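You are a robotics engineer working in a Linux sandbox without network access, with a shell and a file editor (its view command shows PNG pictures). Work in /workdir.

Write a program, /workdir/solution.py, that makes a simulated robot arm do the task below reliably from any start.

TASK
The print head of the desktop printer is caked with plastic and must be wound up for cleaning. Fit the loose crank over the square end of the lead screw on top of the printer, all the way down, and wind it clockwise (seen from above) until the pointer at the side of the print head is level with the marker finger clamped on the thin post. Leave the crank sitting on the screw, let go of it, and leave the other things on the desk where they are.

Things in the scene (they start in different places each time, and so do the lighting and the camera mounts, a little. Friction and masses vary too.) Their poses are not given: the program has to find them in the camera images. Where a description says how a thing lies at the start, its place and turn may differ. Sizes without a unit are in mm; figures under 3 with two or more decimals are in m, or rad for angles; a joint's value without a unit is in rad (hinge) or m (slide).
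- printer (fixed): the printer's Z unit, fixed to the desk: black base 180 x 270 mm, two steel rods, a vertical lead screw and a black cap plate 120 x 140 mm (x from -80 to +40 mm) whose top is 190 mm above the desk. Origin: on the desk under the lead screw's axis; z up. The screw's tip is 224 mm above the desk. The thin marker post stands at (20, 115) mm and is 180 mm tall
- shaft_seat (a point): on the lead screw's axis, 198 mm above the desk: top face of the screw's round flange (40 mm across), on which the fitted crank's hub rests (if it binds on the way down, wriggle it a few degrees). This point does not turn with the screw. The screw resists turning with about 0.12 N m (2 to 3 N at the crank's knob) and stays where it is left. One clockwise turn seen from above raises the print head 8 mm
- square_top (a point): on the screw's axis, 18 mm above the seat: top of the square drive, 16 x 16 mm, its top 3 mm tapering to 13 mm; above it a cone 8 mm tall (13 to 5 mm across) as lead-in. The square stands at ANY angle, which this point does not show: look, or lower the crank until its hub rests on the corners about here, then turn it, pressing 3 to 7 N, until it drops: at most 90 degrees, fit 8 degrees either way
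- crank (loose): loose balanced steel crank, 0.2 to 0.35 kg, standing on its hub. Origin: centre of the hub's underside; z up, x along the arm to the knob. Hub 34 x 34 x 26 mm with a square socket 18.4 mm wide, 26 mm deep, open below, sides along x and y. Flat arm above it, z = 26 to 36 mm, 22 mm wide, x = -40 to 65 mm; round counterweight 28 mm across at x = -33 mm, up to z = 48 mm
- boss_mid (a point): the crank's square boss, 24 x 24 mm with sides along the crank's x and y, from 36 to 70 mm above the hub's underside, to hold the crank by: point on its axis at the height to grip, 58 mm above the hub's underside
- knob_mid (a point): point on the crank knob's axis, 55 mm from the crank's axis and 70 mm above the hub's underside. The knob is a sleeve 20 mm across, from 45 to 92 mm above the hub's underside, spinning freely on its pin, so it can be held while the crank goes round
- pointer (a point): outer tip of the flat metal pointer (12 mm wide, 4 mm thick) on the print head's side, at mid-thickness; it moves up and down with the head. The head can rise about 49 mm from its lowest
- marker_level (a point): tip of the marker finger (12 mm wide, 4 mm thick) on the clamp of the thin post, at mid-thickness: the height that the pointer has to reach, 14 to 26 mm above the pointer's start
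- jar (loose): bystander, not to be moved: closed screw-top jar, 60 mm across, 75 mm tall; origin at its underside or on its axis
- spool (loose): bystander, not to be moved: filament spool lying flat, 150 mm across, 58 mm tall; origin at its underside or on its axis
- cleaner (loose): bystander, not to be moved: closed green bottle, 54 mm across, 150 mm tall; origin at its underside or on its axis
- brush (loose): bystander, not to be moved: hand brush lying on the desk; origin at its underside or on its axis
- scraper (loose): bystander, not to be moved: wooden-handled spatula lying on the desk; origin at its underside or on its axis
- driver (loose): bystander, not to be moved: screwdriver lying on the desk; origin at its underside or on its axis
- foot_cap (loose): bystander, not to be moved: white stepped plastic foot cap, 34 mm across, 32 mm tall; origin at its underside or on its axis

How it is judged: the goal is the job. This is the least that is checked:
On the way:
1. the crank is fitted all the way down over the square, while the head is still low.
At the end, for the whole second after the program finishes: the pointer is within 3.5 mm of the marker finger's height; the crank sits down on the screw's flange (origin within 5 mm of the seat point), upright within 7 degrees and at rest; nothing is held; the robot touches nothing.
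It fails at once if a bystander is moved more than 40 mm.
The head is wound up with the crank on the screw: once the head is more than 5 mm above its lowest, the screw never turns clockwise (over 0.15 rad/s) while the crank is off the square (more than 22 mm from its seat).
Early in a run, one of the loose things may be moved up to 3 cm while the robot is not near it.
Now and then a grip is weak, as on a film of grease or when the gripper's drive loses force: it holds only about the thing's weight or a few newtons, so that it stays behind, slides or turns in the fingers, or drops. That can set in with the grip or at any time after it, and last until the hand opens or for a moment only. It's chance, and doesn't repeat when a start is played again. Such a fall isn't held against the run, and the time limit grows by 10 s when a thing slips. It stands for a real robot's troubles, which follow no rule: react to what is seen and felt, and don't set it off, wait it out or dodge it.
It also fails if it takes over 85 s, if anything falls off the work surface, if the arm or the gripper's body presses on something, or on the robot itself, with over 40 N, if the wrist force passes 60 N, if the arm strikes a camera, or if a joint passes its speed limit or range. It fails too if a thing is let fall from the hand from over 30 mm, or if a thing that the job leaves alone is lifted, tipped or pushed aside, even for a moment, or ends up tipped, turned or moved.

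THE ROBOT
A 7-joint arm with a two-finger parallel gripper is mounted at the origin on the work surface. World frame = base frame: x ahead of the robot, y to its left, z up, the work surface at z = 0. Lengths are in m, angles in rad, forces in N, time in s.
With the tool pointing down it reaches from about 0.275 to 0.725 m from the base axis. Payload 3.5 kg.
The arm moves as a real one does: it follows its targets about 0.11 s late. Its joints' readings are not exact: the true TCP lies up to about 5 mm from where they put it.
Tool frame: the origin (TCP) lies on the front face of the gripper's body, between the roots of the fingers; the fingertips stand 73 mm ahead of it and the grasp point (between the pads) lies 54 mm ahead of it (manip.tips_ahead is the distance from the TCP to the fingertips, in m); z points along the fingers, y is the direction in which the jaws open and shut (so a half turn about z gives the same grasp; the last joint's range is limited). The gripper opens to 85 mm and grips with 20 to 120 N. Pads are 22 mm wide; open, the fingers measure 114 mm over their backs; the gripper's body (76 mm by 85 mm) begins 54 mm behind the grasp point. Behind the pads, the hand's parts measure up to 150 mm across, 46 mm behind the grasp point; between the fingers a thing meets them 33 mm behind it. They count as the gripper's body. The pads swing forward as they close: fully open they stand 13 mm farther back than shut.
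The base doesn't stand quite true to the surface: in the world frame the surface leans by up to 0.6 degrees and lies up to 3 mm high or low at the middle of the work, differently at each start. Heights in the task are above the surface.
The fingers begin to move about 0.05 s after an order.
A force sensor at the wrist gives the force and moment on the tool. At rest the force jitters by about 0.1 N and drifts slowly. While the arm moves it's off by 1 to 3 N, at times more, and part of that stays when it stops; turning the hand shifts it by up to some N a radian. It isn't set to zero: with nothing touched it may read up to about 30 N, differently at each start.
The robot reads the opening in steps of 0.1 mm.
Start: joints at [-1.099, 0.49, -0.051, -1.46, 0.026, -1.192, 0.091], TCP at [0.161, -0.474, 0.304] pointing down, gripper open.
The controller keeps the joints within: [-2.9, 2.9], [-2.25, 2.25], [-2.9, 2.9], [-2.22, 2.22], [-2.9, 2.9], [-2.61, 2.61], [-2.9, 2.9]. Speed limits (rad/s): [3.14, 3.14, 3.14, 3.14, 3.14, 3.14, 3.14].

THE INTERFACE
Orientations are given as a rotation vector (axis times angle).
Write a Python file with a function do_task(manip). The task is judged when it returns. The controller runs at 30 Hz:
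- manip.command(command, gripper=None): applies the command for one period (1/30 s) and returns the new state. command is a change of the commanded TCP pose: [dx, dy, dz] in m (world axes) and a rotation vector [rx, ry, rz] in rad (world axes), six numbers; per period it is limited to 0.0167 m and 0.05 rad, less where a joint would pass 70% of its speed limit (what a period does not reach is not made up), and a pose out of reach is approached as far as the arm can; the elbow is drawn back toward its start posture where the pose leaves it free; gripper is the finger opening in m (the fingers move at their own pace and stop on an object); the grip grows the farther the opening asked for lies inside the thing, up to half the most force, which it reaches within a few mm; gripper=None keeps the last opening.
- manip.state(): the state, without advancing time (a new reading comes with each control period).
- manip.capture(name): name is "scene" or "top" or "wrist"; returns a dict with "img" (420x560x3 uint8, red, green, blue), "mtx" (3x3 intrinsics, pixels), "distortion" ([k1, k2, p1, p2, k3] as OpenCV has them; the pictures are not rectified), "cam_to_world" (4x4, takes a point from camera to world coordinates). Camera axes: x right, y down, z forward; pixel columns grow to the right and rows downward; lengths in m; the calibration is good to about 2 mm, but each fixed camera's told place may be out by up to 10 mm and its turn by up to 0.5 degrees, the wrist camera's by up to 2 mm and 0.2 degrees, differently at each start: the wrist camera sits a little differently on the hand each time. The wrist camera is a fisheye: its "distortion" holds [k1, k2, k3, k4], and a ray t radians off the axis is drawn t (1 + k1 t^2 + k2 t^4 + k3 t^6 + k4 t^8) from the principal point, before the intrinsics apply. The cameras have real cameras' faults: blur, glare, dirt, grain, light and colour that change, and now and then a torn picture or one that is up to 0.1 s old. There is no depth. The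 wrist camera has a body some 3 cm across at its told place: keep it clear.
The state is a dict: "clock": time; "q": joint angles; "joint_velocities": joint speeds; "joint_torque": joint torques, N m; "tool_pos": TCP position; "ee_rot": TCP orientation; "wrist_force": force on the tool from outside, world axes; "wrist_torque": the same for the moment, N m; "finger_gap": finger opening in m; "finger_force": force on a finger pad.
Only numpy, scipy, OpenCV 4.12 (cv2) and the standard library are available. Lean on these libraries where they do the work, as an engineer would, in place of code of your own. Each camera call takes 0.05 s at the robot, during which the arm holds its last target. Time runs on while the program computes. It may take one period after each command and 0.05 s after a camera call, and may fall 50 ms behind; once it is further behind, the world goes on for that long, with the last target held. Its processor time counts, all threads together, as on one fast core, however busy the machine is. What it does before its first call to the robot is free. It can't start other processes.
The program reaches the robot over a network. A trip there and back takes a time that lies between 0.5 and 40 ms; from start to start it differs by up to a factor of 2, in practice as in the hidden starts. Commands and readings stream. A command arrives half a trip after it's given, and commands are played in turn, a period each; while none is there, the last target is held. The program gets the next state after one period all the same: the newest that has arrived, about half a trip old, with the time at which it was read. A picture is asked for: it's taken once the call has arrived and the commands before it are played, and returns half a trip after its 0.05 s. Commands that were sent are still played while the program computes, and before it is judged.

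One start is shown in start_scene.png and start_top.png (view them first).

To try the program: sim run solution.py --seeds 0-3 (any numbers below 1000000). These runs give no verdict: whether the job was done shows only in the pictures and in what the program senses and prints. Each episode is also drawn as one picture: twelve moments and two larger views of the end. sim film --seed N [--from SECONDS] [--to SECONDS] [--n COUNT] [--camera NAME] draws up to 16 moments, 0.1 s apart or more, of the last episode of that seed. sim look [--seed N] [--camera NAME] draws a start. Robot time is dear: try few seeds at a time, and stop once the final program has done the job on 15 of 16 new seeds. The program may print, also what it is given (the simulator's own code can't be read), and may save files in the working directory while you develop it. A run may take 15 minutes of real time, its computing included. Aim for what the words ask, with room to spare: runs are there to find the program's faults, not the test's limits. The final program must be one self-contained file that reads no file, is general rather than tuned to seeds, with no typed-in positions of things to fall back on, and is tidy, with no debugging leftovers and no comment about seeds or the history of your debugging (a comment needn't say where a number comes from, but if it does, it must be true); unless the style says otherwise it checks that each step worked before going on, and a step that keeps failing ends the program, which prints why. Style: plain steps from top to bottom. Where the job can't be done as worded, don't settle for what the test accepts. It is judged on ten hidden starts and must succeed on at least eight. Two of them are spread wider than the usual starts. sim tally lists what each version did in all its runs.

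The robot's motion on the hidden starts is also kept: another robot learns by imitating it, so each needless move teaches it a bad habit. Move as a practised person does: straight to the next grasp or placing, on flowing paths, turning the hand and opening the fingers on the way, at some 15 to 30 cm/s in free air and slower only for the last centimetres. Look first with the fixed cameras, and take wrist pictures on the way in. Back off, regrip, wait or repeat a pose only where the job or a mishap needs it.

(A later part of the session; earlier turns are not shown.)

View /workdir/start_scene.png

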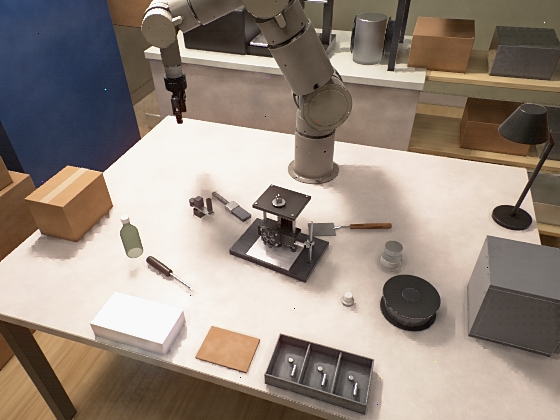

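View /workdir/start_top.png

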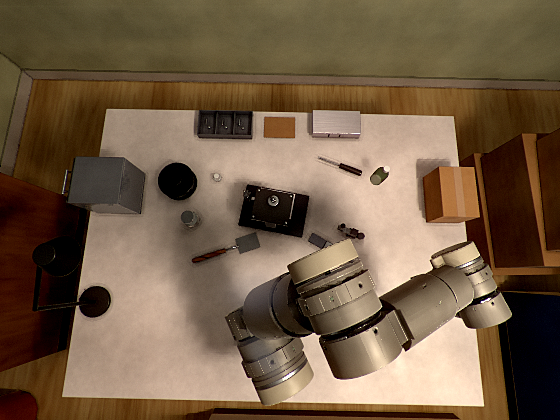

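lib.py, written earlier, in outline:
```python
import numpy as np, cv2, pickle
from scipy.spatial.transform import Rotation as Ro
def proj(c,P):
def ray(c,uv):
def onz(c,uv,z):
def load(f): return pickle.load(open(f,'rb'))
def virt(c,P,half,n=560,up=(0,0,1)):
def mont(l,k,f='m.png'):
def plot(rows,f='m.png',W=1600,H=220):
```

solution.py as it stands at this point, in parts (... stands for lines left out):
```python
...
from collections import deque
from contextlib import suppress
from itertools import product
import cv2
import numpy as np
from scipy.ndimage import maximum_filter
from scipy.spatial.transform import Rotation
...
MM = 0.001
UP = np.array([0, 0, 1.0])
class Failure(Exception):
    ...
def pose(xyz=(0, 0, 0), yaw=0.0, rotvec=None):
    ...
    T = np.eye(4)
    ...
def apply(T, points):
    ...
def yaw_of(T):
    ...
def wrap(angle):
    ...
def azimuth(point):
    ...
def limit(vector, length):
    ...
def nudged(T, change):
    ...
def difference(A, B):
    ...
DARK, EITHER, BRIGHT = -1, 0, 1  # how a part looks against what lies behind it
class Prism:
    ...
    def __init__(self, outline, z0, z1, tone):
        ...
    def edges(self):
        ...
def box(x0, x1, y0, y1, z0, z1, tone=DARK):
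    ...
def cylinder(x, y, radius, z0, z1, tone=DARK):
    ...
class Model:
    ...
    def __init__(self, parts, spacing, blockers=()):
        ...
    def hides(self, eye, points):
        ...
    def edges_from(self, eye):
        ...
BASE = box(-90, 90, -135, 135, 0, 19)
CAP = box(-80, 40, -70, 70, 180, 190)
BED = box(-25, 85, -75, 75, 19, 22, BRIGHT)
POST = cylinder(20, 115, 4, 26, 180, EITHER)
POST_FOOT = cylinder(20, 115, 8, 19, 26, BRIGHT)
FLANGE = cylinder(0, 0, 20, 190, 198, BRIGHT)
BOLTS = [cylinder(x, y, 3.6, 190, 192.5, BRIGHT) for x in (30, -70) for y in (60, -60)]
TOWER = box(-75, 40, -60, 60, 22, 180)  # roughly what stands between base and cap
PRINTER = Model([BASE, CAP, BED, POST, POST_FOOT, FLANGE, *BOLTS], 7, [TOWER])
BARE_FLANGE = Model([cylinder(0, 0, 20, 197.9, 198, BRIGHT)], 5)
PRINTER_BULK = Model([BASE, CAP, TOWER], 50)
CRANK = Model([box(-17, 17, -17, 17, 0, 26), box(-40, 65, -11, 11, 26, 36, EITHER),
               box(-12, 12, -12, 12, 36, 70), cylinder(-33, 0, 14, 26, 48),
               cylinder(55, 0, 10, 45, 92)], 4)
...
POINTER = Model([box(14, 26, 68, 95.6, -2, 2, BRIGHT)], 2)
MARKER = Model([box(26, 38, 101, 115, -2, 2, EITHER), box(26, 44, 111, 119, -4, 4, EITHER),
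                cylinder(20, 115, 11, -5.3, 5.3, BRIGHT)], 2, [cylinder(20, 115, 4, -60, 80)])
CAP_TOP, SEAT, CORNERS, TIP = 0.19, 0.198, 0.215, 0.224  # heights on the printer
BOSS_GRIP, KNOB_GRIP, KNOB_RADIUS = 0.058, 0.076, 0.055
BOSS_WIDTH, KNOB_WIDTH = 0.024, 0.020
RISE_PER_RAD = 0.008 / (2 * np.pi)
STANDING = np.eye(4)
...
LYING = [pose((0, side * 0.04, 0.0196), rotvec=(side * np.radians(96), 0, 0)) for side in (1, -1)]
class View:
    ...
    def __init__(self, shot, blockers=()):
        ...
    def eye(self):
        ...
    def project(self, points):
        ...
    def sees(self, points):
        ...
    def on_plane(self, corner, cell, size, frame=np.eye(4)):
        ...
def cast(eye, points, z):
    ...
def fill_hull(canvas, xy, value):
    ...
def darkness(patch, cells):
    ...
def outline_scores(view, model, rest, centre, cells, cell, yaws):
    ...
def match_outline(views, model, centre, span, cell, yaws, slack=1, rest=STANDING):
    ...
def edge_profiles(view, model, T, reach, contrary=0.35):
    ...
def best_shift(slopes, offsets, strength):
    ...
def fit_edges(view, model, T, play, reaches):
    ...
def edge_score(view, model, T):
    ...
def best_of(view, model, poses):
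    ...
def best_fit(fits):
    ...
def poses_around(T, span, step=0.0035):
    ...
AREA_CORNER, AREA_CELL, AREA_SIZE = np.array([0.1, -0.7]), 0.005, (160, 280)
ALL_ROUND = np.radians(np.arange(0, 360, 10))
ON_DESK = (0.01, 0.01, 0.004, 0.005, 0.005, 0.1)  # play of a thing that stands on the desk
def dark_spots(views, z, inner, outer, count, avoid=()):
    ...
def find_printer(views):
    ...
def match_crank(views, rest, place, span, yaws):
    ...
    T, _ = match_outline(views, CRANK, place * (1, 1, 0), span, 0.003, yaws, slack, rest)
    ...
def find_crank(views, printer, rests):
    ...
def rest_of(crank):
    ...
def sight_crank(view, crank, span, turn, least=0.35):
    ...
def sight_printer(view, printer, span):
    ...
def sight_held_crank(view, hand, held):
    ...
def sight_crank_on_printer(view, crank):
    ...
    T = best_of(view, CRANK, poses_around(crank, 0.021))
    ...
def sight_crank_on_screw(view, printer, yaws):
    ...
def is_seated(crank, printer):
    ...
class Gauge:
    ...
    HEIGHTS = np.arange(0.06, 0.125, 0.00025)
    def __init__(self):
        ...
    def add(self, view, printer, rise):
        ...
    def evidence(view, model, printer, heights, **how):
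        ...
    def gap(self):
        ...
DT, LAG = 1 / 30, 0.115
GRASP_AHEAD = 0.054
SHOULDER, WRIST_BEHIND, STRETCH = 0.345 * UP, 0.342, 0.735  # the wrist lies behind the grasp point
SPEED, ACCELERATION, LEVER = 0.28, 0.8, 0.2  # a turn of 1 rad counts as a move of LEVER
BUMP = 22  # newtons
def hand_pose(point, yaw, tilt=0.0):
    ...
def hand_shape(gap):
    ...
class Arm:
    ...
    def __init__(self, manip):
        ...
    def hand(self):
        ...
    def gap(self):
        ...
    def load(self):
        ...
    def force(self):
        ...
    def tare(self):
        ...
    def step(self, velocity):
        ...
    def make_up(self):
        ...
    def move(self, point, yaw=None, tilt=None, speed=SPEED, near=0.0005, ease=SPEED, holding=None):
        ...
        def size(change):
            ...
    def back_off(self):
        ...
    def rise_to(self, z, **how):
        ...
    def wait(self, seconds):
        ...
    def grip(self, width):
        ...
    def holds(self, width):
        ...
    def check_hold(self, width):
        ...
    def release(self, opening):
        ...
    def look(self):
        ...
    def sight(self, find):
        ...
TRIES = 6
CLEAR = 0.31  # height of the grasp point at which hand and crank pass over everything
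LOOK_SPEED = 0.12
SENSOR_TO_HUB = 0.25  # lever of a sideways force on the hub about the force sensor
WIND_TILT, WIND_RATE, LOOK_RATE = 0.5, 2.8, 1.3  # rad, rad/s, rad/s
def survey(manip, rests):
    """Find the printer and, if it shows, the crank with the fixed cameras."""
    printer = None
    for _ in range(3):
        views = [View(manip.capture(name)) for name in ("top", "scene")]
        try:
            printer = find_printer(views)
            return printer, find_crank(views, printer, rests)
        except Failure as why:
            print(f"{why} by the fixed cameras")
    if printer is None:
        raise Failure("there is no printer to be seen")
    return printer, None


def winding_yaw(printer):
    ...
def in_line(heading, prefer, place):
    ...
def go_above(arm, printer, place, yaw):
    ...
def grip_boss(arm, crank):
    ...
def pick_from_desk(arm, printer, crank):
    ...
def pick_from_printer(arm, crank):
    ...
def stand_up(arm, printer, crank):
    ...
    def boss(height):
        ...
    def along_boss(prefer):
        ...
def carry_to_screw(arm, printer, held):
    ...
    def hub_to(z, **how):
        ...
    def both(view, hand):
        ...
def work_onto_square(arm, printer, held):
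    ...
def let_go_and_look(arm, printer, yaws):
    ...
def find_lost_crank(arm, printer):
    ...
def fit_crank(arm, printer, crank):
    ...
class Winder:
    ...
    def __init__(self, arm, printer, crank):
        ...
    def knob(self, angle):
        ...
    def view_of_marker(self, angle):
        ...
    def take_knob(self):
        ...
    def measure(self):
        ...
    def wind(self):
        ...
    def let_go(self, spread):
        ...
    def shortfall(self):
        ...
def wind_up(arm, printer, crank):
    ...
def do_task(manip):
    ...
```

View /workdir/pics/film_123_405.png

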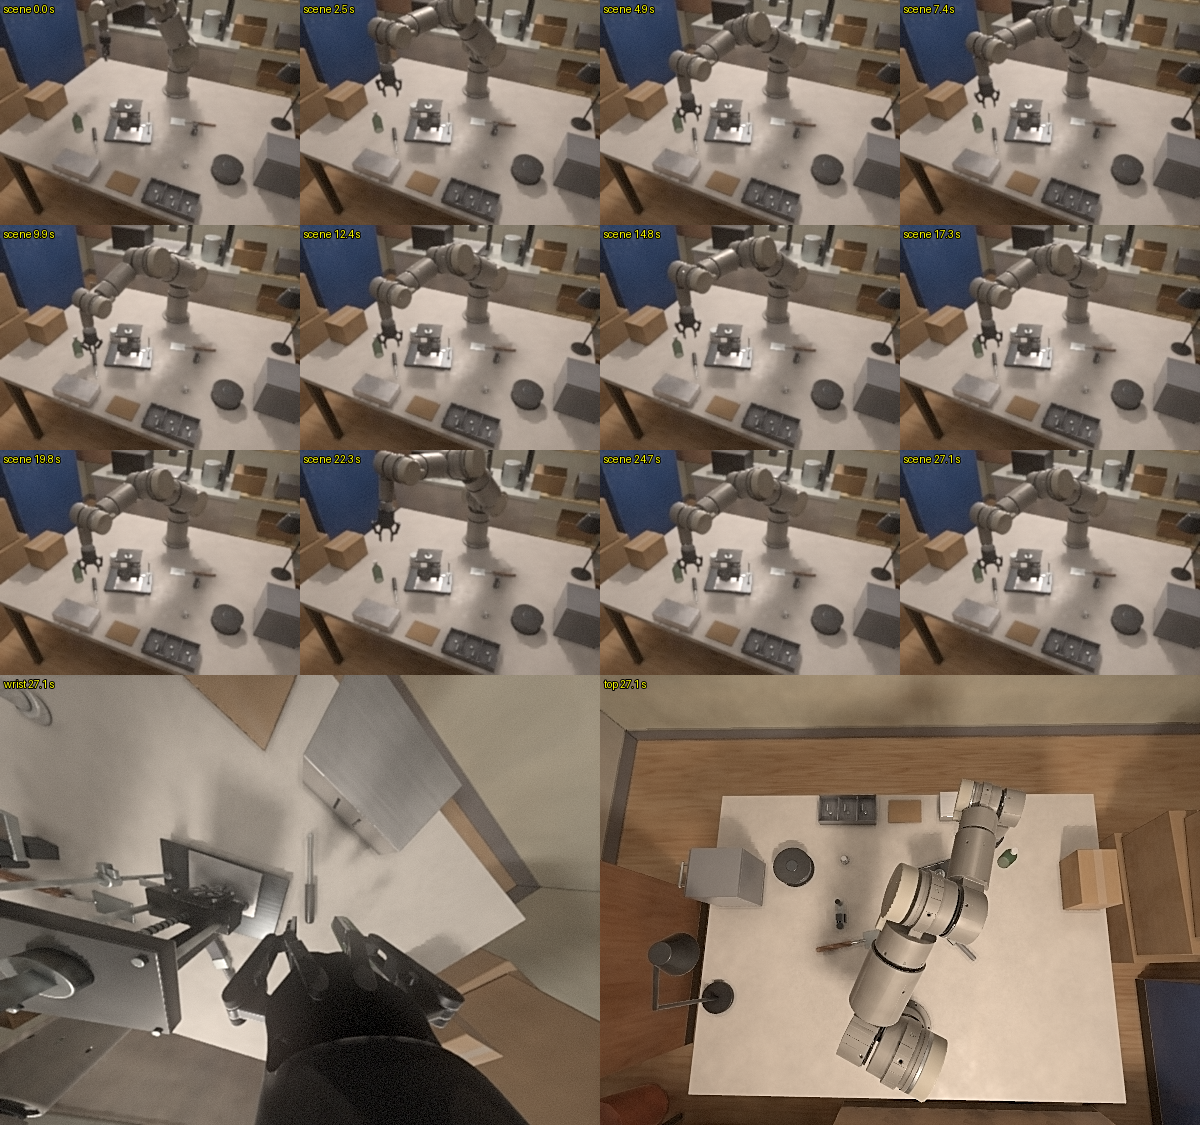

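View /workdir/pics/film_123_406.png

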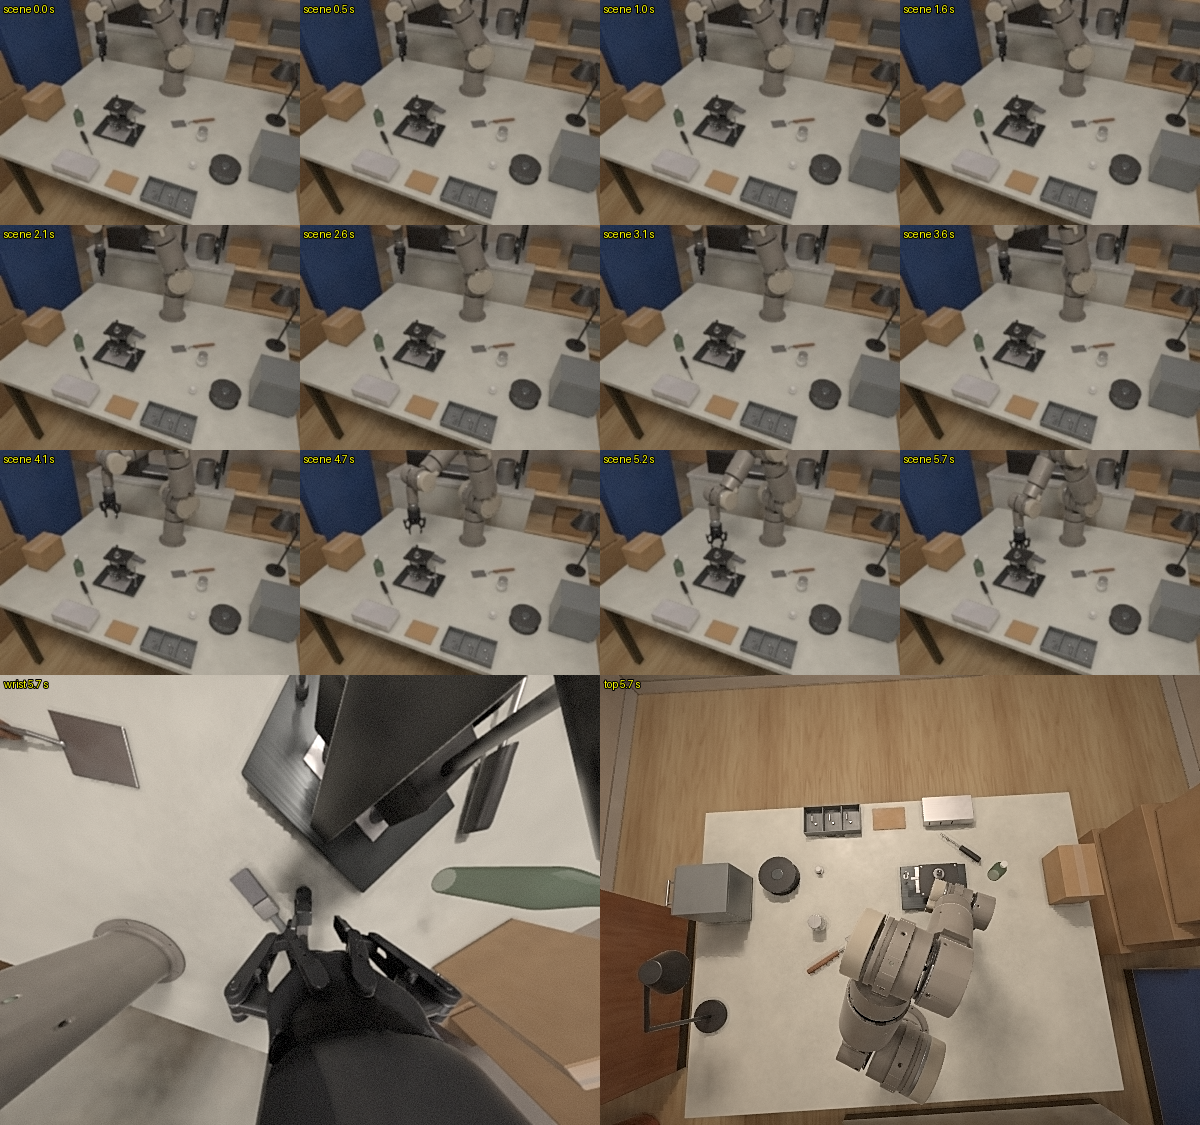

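```bash
cd /workdir && mkdir -p starts && cat > snap.py <<'E'
import pickle,os
def do_task(m):
    c=[m.capture(n) for n in('wrist','top','scene','top','scene')]
    pickle.dump(dict(caps=c,state=m.state()),open(f'/workdir/starts/{len(os.listdir("/workdir/starts"))+400}.pkl','wb'))
E
for s in $(seq 400 479); do sim run snap.py --seeds $s >/dev/null; done; ls starts | wc -l
cat > s1.py <<'E'
from lib import *
from solution import *
import glob,pickle
R={};ims=[]
for f in sorted(glob.glob('starts/*.pkl')):
    d=load(f);s=f[7:10];vs=[View(c) for c in d['caps'][1:3]]
    try:P=find_printer(vs)
    except Failure: print(s,'no printer');continue
    try:C=find_crank(vs,P,[STANDING])
    except Failure:C=None
    R[s]=P,C
    row=[]
    for v in vs:
        im=overlay(v,[(CRANK,C)] if C is not None else [],apply(C,[0,0,.04]) if C is not None else P[:3,3],35 if C is not None else 120,150);row.append(im)
    im=np.hstack(row);cv2.putText(im,s,(2,14),0,.5,(255,0,0),2);ims.append(im)
    if C is None: print(s,'no crank')
mont(ims[:42],6,'m.png');mont(ims[42:],6,'m3.png')
d=load(f);st=d['state'];print(np.linalg.inv(pose(st['tool_pos'],rotvec=st['ee_rot'])@pose([0,0,.054]))@d['caps'][0]['cam_to_world'])
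E
grep -n "def mont" -A4 lib.py; python3 s1.py
```

```text
80
25:def mont(l,k,f='m.png'):
26-    l=list(l);l+=[l[0]*0]*(-len(l)%k)
27-    cv2.imwrite(f,np.vstack([np.hstack(l[i:i+k]) for i in range(0,len(l),k)]))
28-def plot(rows,f='m.png',W=1600,H=220):
29-    ims=[]
406 no crank
[[-0.0003 -0.9505 -0.3107  0.0798]
 [ 1.     -0.0005  0.0007 -0.0225]
 [-0.0008 -0.3107  0.9505 -0.1232]
 [ 0.      0.      0.      1.    ]]
```

View /workdir/m.png

View /workdir/m3.png

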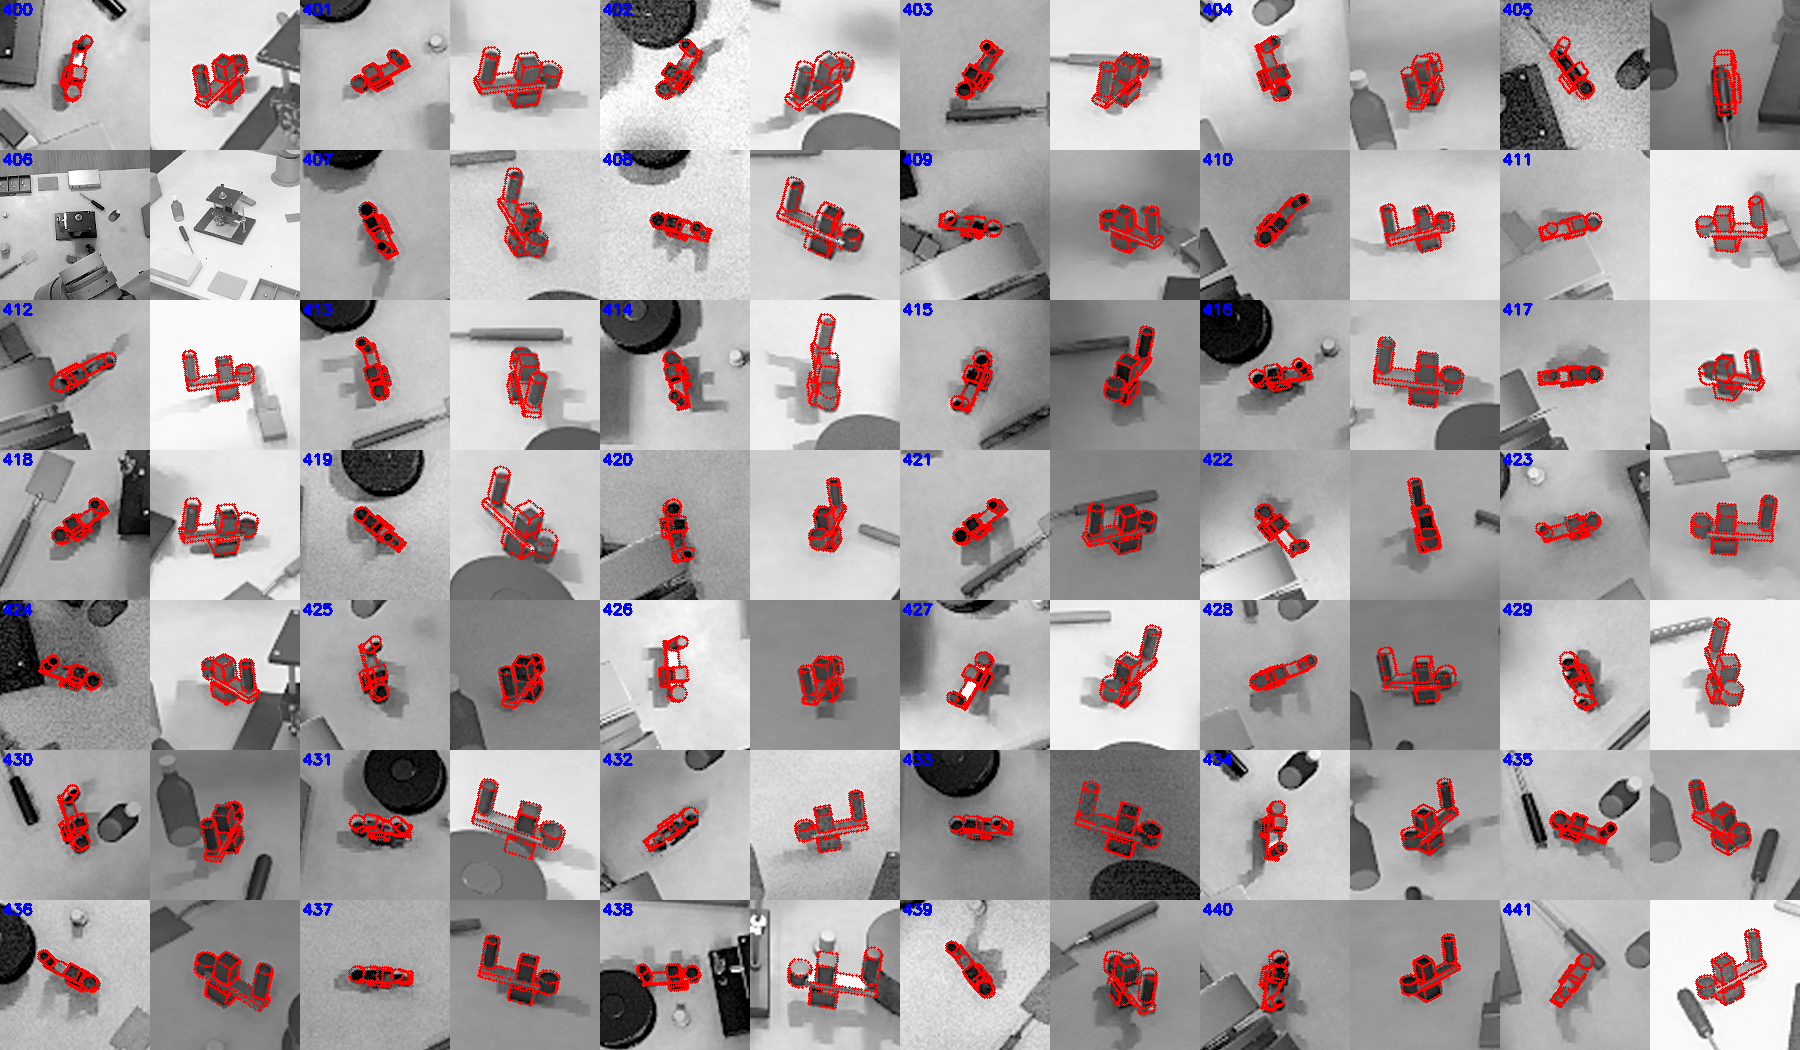

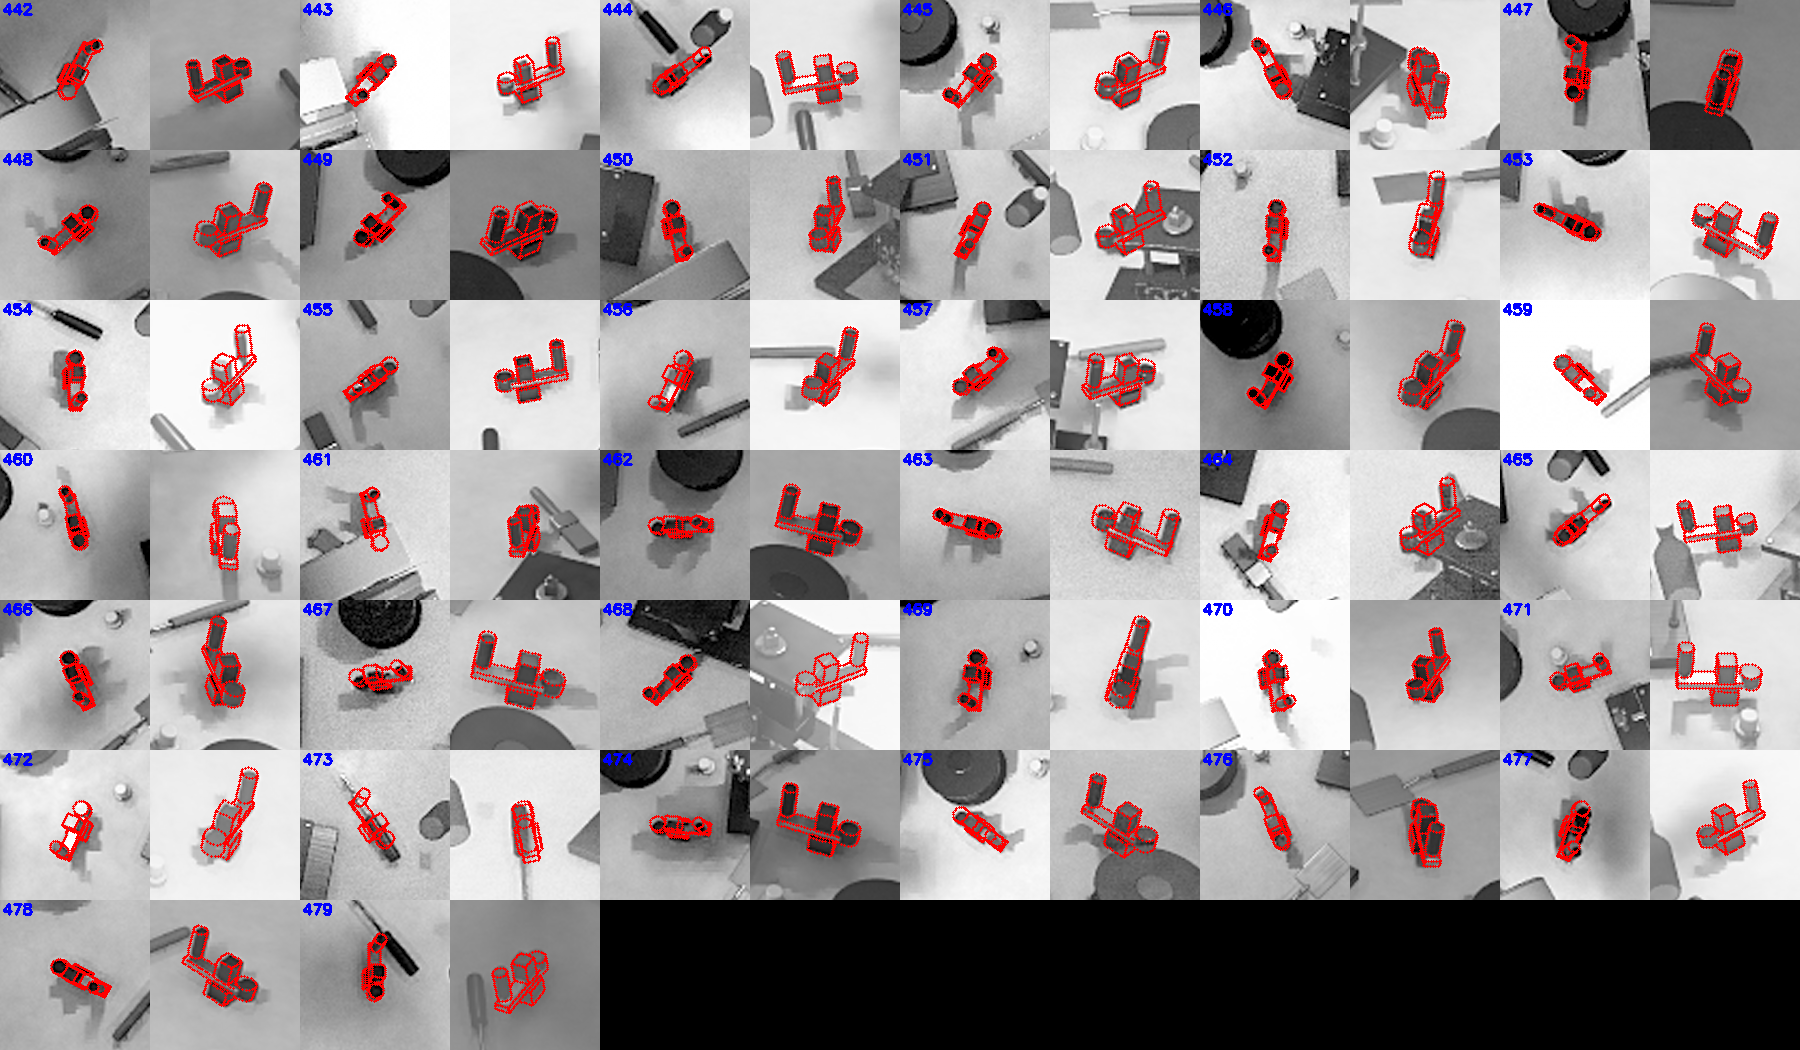

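```bash
cd /workdir && cat > s2.py <<'E'
from lib import *
from solution import *
import glob,pickle
from itertools import product
out={}
for f in sorted(glob.glob('starts/*.pkl')):
    d=load(f);s=f[7:10];vs=[View(c) for c in d['caps'][1:3]];P=find_printer(vs)
    play=(0.006, 0.006, 0.002, 0.002, 0.002, 0.15);c=[]
    for spot in dark_spots(vs, 0.035, 0.045, 0.11, 10, [apply(P, BASE.low)]):
        T, score = match_crank(vs, STANDING, spot, 0.039, ALL_ROUND[::2])
        if min(view.sees(apply(T, CRANK.points)).mean() for view in vs) < 0.7: c.append((0,0,0,0,T));continue
        fits = [fit_edges(view, CRANK, T, play, (3, 1.5)) for view in vs]
        c.append((score/2+np.mean([q for _,q in fits]),score,fits[0][1],fits[1][1],best_fit(fits)[0]))
    o=np.argsort([-x[0] for x in c])
    im=d['caps'][2]['img'].astype(float);g=im[...,1]-np.maximum(im[...,0],im[...,2]);v=vs[1];v.gray=np.float32(g/(im.sum(2)/3+10))
    h=cv2.blur(v.on_plane(np.r_[AREA_CORNER,.06],AREA_CELL,AREA_SIZE),(13,9));h[:, 140:]=0;B=AREA_CORNER+AREA_CELL*np.array(cv2.minMaxLoc(h)[3])
    C=c[o[0]][4];out[s]=P,C,B
    print(s,' | '.join(f'#{i} {c[i][0]:.2f} ({c[i][1]:.2f} {c[i][2]:.2f} {c[i][3]:.2f})' for i in o[:2]),'inP',np.int32(apply(np.linalg.inv(P),C[:3,3])[:2]*1e3),'bottle',np.int32(apply(np.linalg.inv(C),np.r_[B,0])[:2]*1e3),'P',np.round(P[:2,3],2))
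pickle.dump(out,open('found.pkl','wb'))
ims=[]
for s in (405,406,473):
    d=load(f'starts/{s}.pkl');ims.append(np.hstack([c['img'][...,::-1] for c in d['caps'][:3]]))
mont(ims,1)
E
python3 s2.py
```

View /workdir/m.png

```text
400 #7 1.16 (0.57 0.91 0.84) | #3 1.15 (0.57 0.89 0.85) inP [ -63 -204] bottle [ 152 -189] P [ 0.54 -0.07]
401 #2 1.24 (0.71 0.95 0.81) | #0 1.23 (0.72 0.94 0.81) inP [113 277] bottle [ 805 -361] P [0.51 0.1 ]
402 #4 1.20 (0.63 0.96 0.81) | #1 1.19 (0.63 0.95 0.79) inP [-106  337] bottle [ 456 -640] P [0.57 0.05]
403 #2 1.25 (0.67 0.88 0.94) | #1 1.24 (0.67 0.88 0.94) inP [-183  356] bottle [ 559 -605] P [0.64 0.02]
404 #0 1.24 (0.72 0.90 0.85) | #6 1.23 (0.72 0.88 0.85) inP [ -55 -480] bottle [113 -52] P [0.51 0.04]
405 #9 1.10 (0.43 0.91 0.85) | #1 0.92 (0.49 0.74 0.62) inP [-34 382] bottle [ 206 -666] P [ 0.54 -0.13]
406 #8 0.66 (0.39 0.51 0.42) | #4 0.66 (0.40 0.52 0.40) inP [ 128 -146] bottle [-176 -361] P [ 0.55 -0.17]
407 #2 1.23 (0.69 0.88 0.88) | #1 1.20 (0.70 0.85 0.86) inP [-71 291] bottle [293 769] P [0.49 0.07]
408 #1 1.21 (0.66 0.89 0.88) | #4 1.20 (0.65 0.86 0.90) inP [-321  406] bottle [740 299] P [ 0.62 -0.13]
409 #7 0.97 (0.49 0.65 0.81) | #4 0.97 (0.49 0.65 0.81) inP [-178 -214] bottle [-185 -268] P [0.49 0.03]
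410 #6 1.25 (0.67 0.94 0.88) | #2 1.21 (0.67 0.92 0.83) inP [-243 -395] bottle [184 111] P [ 0.64 -0.03]
411 #1 1.06 (0.47 0.75 0.89) | #3 0.71 (0.40 0.59 0.42) inP [-174 -431] bottle [-224  -92] P [0.48 0.17]
412 #3 1.12 (0.58 0.79 0.87) | #2 1.12 (0.58 0.80 0.87) inP [   8 -445] bottle [218 141] P [0.49 0.1 ]
413 #0 1.23 (0.68 0.92 0.87) | #9 1.22 (0.68 0.87 0.88) inP [-249  384] bottle [-114 -798] P [ 0.57 -0.12]
414 #1 1.15 (0.60 0.89 0.81) | #3 1.15 (0.59 0.89 0.81) inP [-99 369] bottle [131 798] P [ 0.68 -0.02]
415 #0 1.22 (0.65 0.89 0.91) | #4 1.22 (0.66 0.86 0.92) inP [-270  249] bottle [-500  620] P [0.64 0.06]
416 #1 1.20 (0.62 0.84 0.94) | #4 1.20 (0.63 0.83 0.95) inP [-12 318] bottle [ 696 -159] P [0.48 0.02]
417 #6 1.20 (0.62 0.93 0.86) | #3 1.19 (0.62 0.90 0.86) inP [-278 -406] bottle [ -28 -221] P [ 0.65 -0.04]
418 #1 1.14 (0.56 0.87 0.85) | #2 0.69 (0.47 0.45 0.46) inP [-83 209] bottle [ 660 -209] P [0.46 0.05]
419 #2 1.16 (0.58 0.90 0.84) | #7 1.15 (0.58 0.91 0.81) inP [ 37 403] bottle [612 560] P [0.49 0.02]
420 #0 1.21 (0.74 0.81 0.87) | #2 1.21 (0.74 0.81 0.87) inP [-123 -310] bottle [-208  144] P [ 0.52 -0.04]
421 #3 1.16 (0.59 0.89 0.83) | #4 0.70 (0.46 0.52 0.42) inP [-193  385] bottle [ 693 -254] P [ 0.63 -0.05]
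422 #0 1.23 (0.60 0.94 0.92) | #4 0.80 (0.50 0.53 0.56) inP [ -41 -429] bottle [-36 217] P [0.53 0.08]
423 #0 1.21 (0.64 0.89 0.90) | #6 0.63 (0.33 0.53 0.39) inP [ 11 264] bottle [-650  100] P [ 0.6  -0.03]
424 #2 1.16 (0.59 0.86 0.87) | #1 0.68 (0.33 0.70 0.32) inP [ -89 -188] bottle [ -47 -130] P [ 0.53 -0.13]
425 #3 1.19 (0.64 0.85 0.89) | #2 1.19 (0.64 0.85 0.88) inP [ -69 -322] bottle [135 -46] P [ 0.47 -0.08]
426 #5 1.12 (0.52 0.93 0.79) | #2 1.11 (0.52 0.92 0.79) inP [-124 -369] bottle [ 434 -298] P [ 0.52 -0.07]
427 #2 1.19 (0.56 0.93 0.88) | #6 1.07 (0.43 0.90 0.81) inP [-67 406] bottle [-494  696] P [ 0.57 -0.02]
428 #1 1.14 (0.56 0.90 0.82) | #2 0.66 (0.40 0.52 0.40) inP [ -16 -355] bottle [439 201] P [ 0.51 -0.03]
429 #1 1.13 (0.54 0.83 0.89) | #5 1.11 (0.54 0.83 0.85) inP [ 41 442] bottle [186 788] P [ 0.49 -0.07]
430 #1 1.26 (0.70 0.91 0.91) | #5 1.25 (0.69 0.90 0.91) inP [ -59 -475] bottle [-44 -91] P [0.51 0.14]
431 #2 1.14 (0.52 0.87 0.89) | #9 1.11 (0.52 0.86 0.84) inP [103 485] bottle [892  34] P [ 0.64 -0.07]
432 #1 1.26 (0.65 0.93 0.93) | #5 1.26 (0.65 0.93 0.94) inP [-292 -244] bottle [-132 -127] P [ 0.67 -0.05]
433 #2 1.18 (0.59 0.83 0.94) | #8 1.16 (0.58 0.79 0.95) inP [ -3 333] bottle [1080  425] P [0.56 0.09]
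434 #8 1.20 (0.63 0.90 0.87) | #4 1.19 (0.63 0.89 0.88) inP [-286 -337] bottle [-102   56] P [0.64 0.04]
435 #0 1.27 (0.73 0.95 0.86) | #3 1.27 (0.73 0.95 0.86) inP [ -92 -284] bottle [99 57] P [ 0.64 -0.05]
436 #6 1.26 (0.72 0.92 0.88) | #0 1.24 (0.72 0.93 0.83) inP [ 80 330] bottle [-604 -392] P [ 0.54 -0.05]
437 #1 1.23 (0.66 0.87 0.93) | #5 1.23 (0.67 0.87 0.91) inP [  4 420] bottle [788 322] P [ 0.48 -0.03]
438 #1 1.17 (0.48 0.90 0.96) | #2 0.81 (0.51 0.47 0.63) inP [ 46 205] bottle [-670  122] P [0.65 0.03]
439 #1 1.23 (0.61 0.96 0.90) | #3 1.23 (0.61 0.95 0.90) inP [-51 341] bottle [-291 -613] P [ 0.53 -0.06]
440 #2 1.17 (0.66 0.80 0.87) | #1 0.82 (0.52 0.57 0.54) inP [-378 -321] bottle [-253  -61] P [0.65 0.02]
441 #3 1.13 (0.57 0.81 0.88) | #2 1.12 (0.57 0.81 0.87) inP [ -85 -240] bottle [-110  114] P [ 0.53 -0.02]
442 #1 1.23 (0.74 0.83 0.89) | #8 1.22 (0.74 0.82 0.89) inP [-214 -378] bottle [199  23] P [ 0.65 -0.01]
443 #0 1.09 (0.53 0.84 0.81) | #2 0.69 (0.33 0.48 0.57) inP [-197 -255] bottle [-223  -60] P [ 0.5  -0.07]
444 #1 1.19 (0.52 0.89 0.97) | #4 0.76 (0.45 0.49 0.58) inP [ -81 -300] bottle [462  23] P [ 0.52 -0.02]
445 #3 1.24 (0.65 0.91 0.91) | #9 1.22 (0.65 0.90 0.89) inP [-60 281] bottle [-534  493] P [0.51 0.02]
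446 #2 1.17 (0.56 0.92 0.86) | #1 0.78 (0.48 0.51 0.57) inP [-40 191] bottle [-222 -654] P [0.5  0.06]
447 #1 1.11 (0.56 0.90 0.75) | #5 1.10 (0.55 0.90 0.75) inP [ 34 255] bottle [ 186 -771] P [0.47 0.07]
448 #1 1.22 (0.68 0.91 0.86) | #3 1.22 (0.68 0.91 0.86) inP [-111  341] bottle [-676  421] P [0.52 0.02]
449 #1 1.21 (0.63 0.96 0.83) | #7 1.21 (0.64 0.94 0.83) inP [-304  455] bottle [ 693 -560] P [ 0.6  -0.09]
450 #2 1.20 (0.70 0.83 0.86) | #4 1.20 (0.70 0.83 0.86) inP [   0 -189] bottle [-135  204] P [ 0.46 -0.03]
451 #2 1.02 (0.58 0.90 0.55) | #3 0.71 (0.45 0.64 0.32) inP [-155 -146] bottle [-65  92] P [ 0.68 -0.16]
452 #1 1.23 (0.70 0.88 0.88) | #3 1.22 (0.70 0.87 0.87) inP [-148  250] bottle [-166  652] P [ 0.63 -0.04]
453 #2 1.20 (0.57 0.91 0.92) | #9 1.18 (0.55 0.88 0.93) inP [ 62 524] bottle [-758 -512] P [ 0.49 -0.06]
454 #7 1.08 (0.49 0.84 0.83) | #0 1.06 (0.50 0.81 0.81) inP [  10 -305] bottle [-300  375] P [ 0.61 -0.  ]
455 #6 1.24 (0.61 0.94 0.94) | #5 1.24 (0.60 0.94 0.95) inP [ -28 -309] bottle [-195  -38] P [0.53 0.01]
456 #8 1.12 (0.49 0.84 0.92) | #1 1.12 (0.49 0.84 0.91) inP [-57 456] bottle [-524  633] P [ 0.52 -0.09]
457 #1 1.13 (0.52 0.88 0.86) | #2 0.72 (0.47 0.51 0.46) inP [-193  151] bottle [ 684 -326] P [0.61 0.15]
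458 #4 1.23 (0.70 0.89 0.87) | #1 1.23 (0.70 0.89 0.86) inP [-41 354] bottle [-314  716] P [0.51 0.03]
459 #2 1.16 (0.51 0.93 0.88) | #1 0.81 (0.45 0.68 0.49) inP [-288  311] bottle [ 471 1027] P [ 0.59 -0.02]
460 #2 1.20 (0.61 0.88 0.91) | #8 1.19 (0.60 0.87 0.92) inP [155 242] bottle [-145   11] P [ 0.5  -0.05]
461 #8 0.98 (0.49 0.58 0.90) | #1 0.97 (0.49 0.58 0.88) inP [-288 -201] bottle [ 202 -265] P [ 0.66 -0.06]
462 #0 1.20 (0.60 0.88 0.92) | #8 1.19 (0.60 0.86 0.93) inP [-29 448] bottle [1152  386] P [0.61 0.05]
463 #0 1.23 (0.66 0.94 0.85) | #7 0.78 (0.35 0.55 0.66) inP [-59 440] bottle [-782 -397] P [ 0.65 -0.01]
464 #1 0.99 (0.43 0.87 0.68) | #2 0.75 (0.39 0.61 0.50) inP [-117 -201] bottle [-170  213] P [ 0.64 -0.06]
465 #0 1.21 (0.56 0.90 0.97) | #9 0.69 (0.37 0.49 0.52) inP [-113 -257] bottle [76 81] P [ 0.62 -0.13]
466 #7 1.12 (0.54 0.85 0.85) | #1 1.10 (0.54 0.81 0.86) inP [ 85 407] bottle [211 766] P [ 0.5  -0.06]
467 #3 1.14 (0.53 0.85 0.89) | #0 1.11 (0.53 0.80 0.88) inP [ 67 353] bottle [880 -41] P [0.48 0.07]
468 #2 1.03 (0.53 0.88 0.65) | #7 0.80 (0.47 0.66 0.48) inP [-149    2] bottle [-621  400] P [0.56 0.16]
469 #0 1.18 (0.67 0.89 0.80) | #3 1.17 (0.66 0.89 0.78) inP [-227  403] bottle [-334 1082] P [ 0.66 -0.04]
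470 #2 1.25 (0.79 0.86 0.86) | #0 1.25 (0.79 0.83 0.88) inP [ -45 -432] bottle [-136   59] P [ 0.55 -0.01]
471 #0 1.16 (0.49 0.90 0.93) | #1 0.74 (0.45 0.53 0.50) inP [147 167] bottle [ 732 -170] P [0.49 0.05]
472 #3 1.09 (0.44 0.90 0.84) | #6 1.08 (0.44 0.87 0.86) inP [-85 264] bottle [-577  949] P [0.53 0.1 ]
473 #1 0.85 (0.51 0.62 0.58) | #5 0.70 (0.31 0.49 0.59) inP [ 102 -198] bottle [ -81 -113] P [ 0.53 -0.1 ]
474 #4 1.16 (0.51 0.88 0.94) | #6 0.78 (0.58 0.52 0.47) inP [-86 228] bottle [714 197] P [0.55 0.09]
475 #1 1.15 (0.60 0.83 0.86) | #2 0.61 (0.36 0.56 0.30) inP [-231  260] bottle [686 560] P [0.61 0.07]
476 #0 1.23 (0.73 0.85 0.89) | #3 1.23 (0.73 0.84 0.88) inP [-201  176] bottle [-122 -690] P [0.64 0.  ]
477 #1 1.10 (0.54 0.83 0.84) | #7 1.09 (0.55 0.81 0.83) inP [-115 -478] bottle [-400  168] P [0.59 0.1 ]
478 #4 1.26 (0.69 0.95 0.88) | #1 1.25 (0.70 0.94 0.86) inP [-362  347] bottle [601 619] P [ 0.63 -0.02]
479 #2 1.03 (0.44 0.82 0.81) | #9 0.66 (0.35 0.56 0.42) inP [ -15 -394] bottle [ 200 -156] P [0.47 0.1 ]
```

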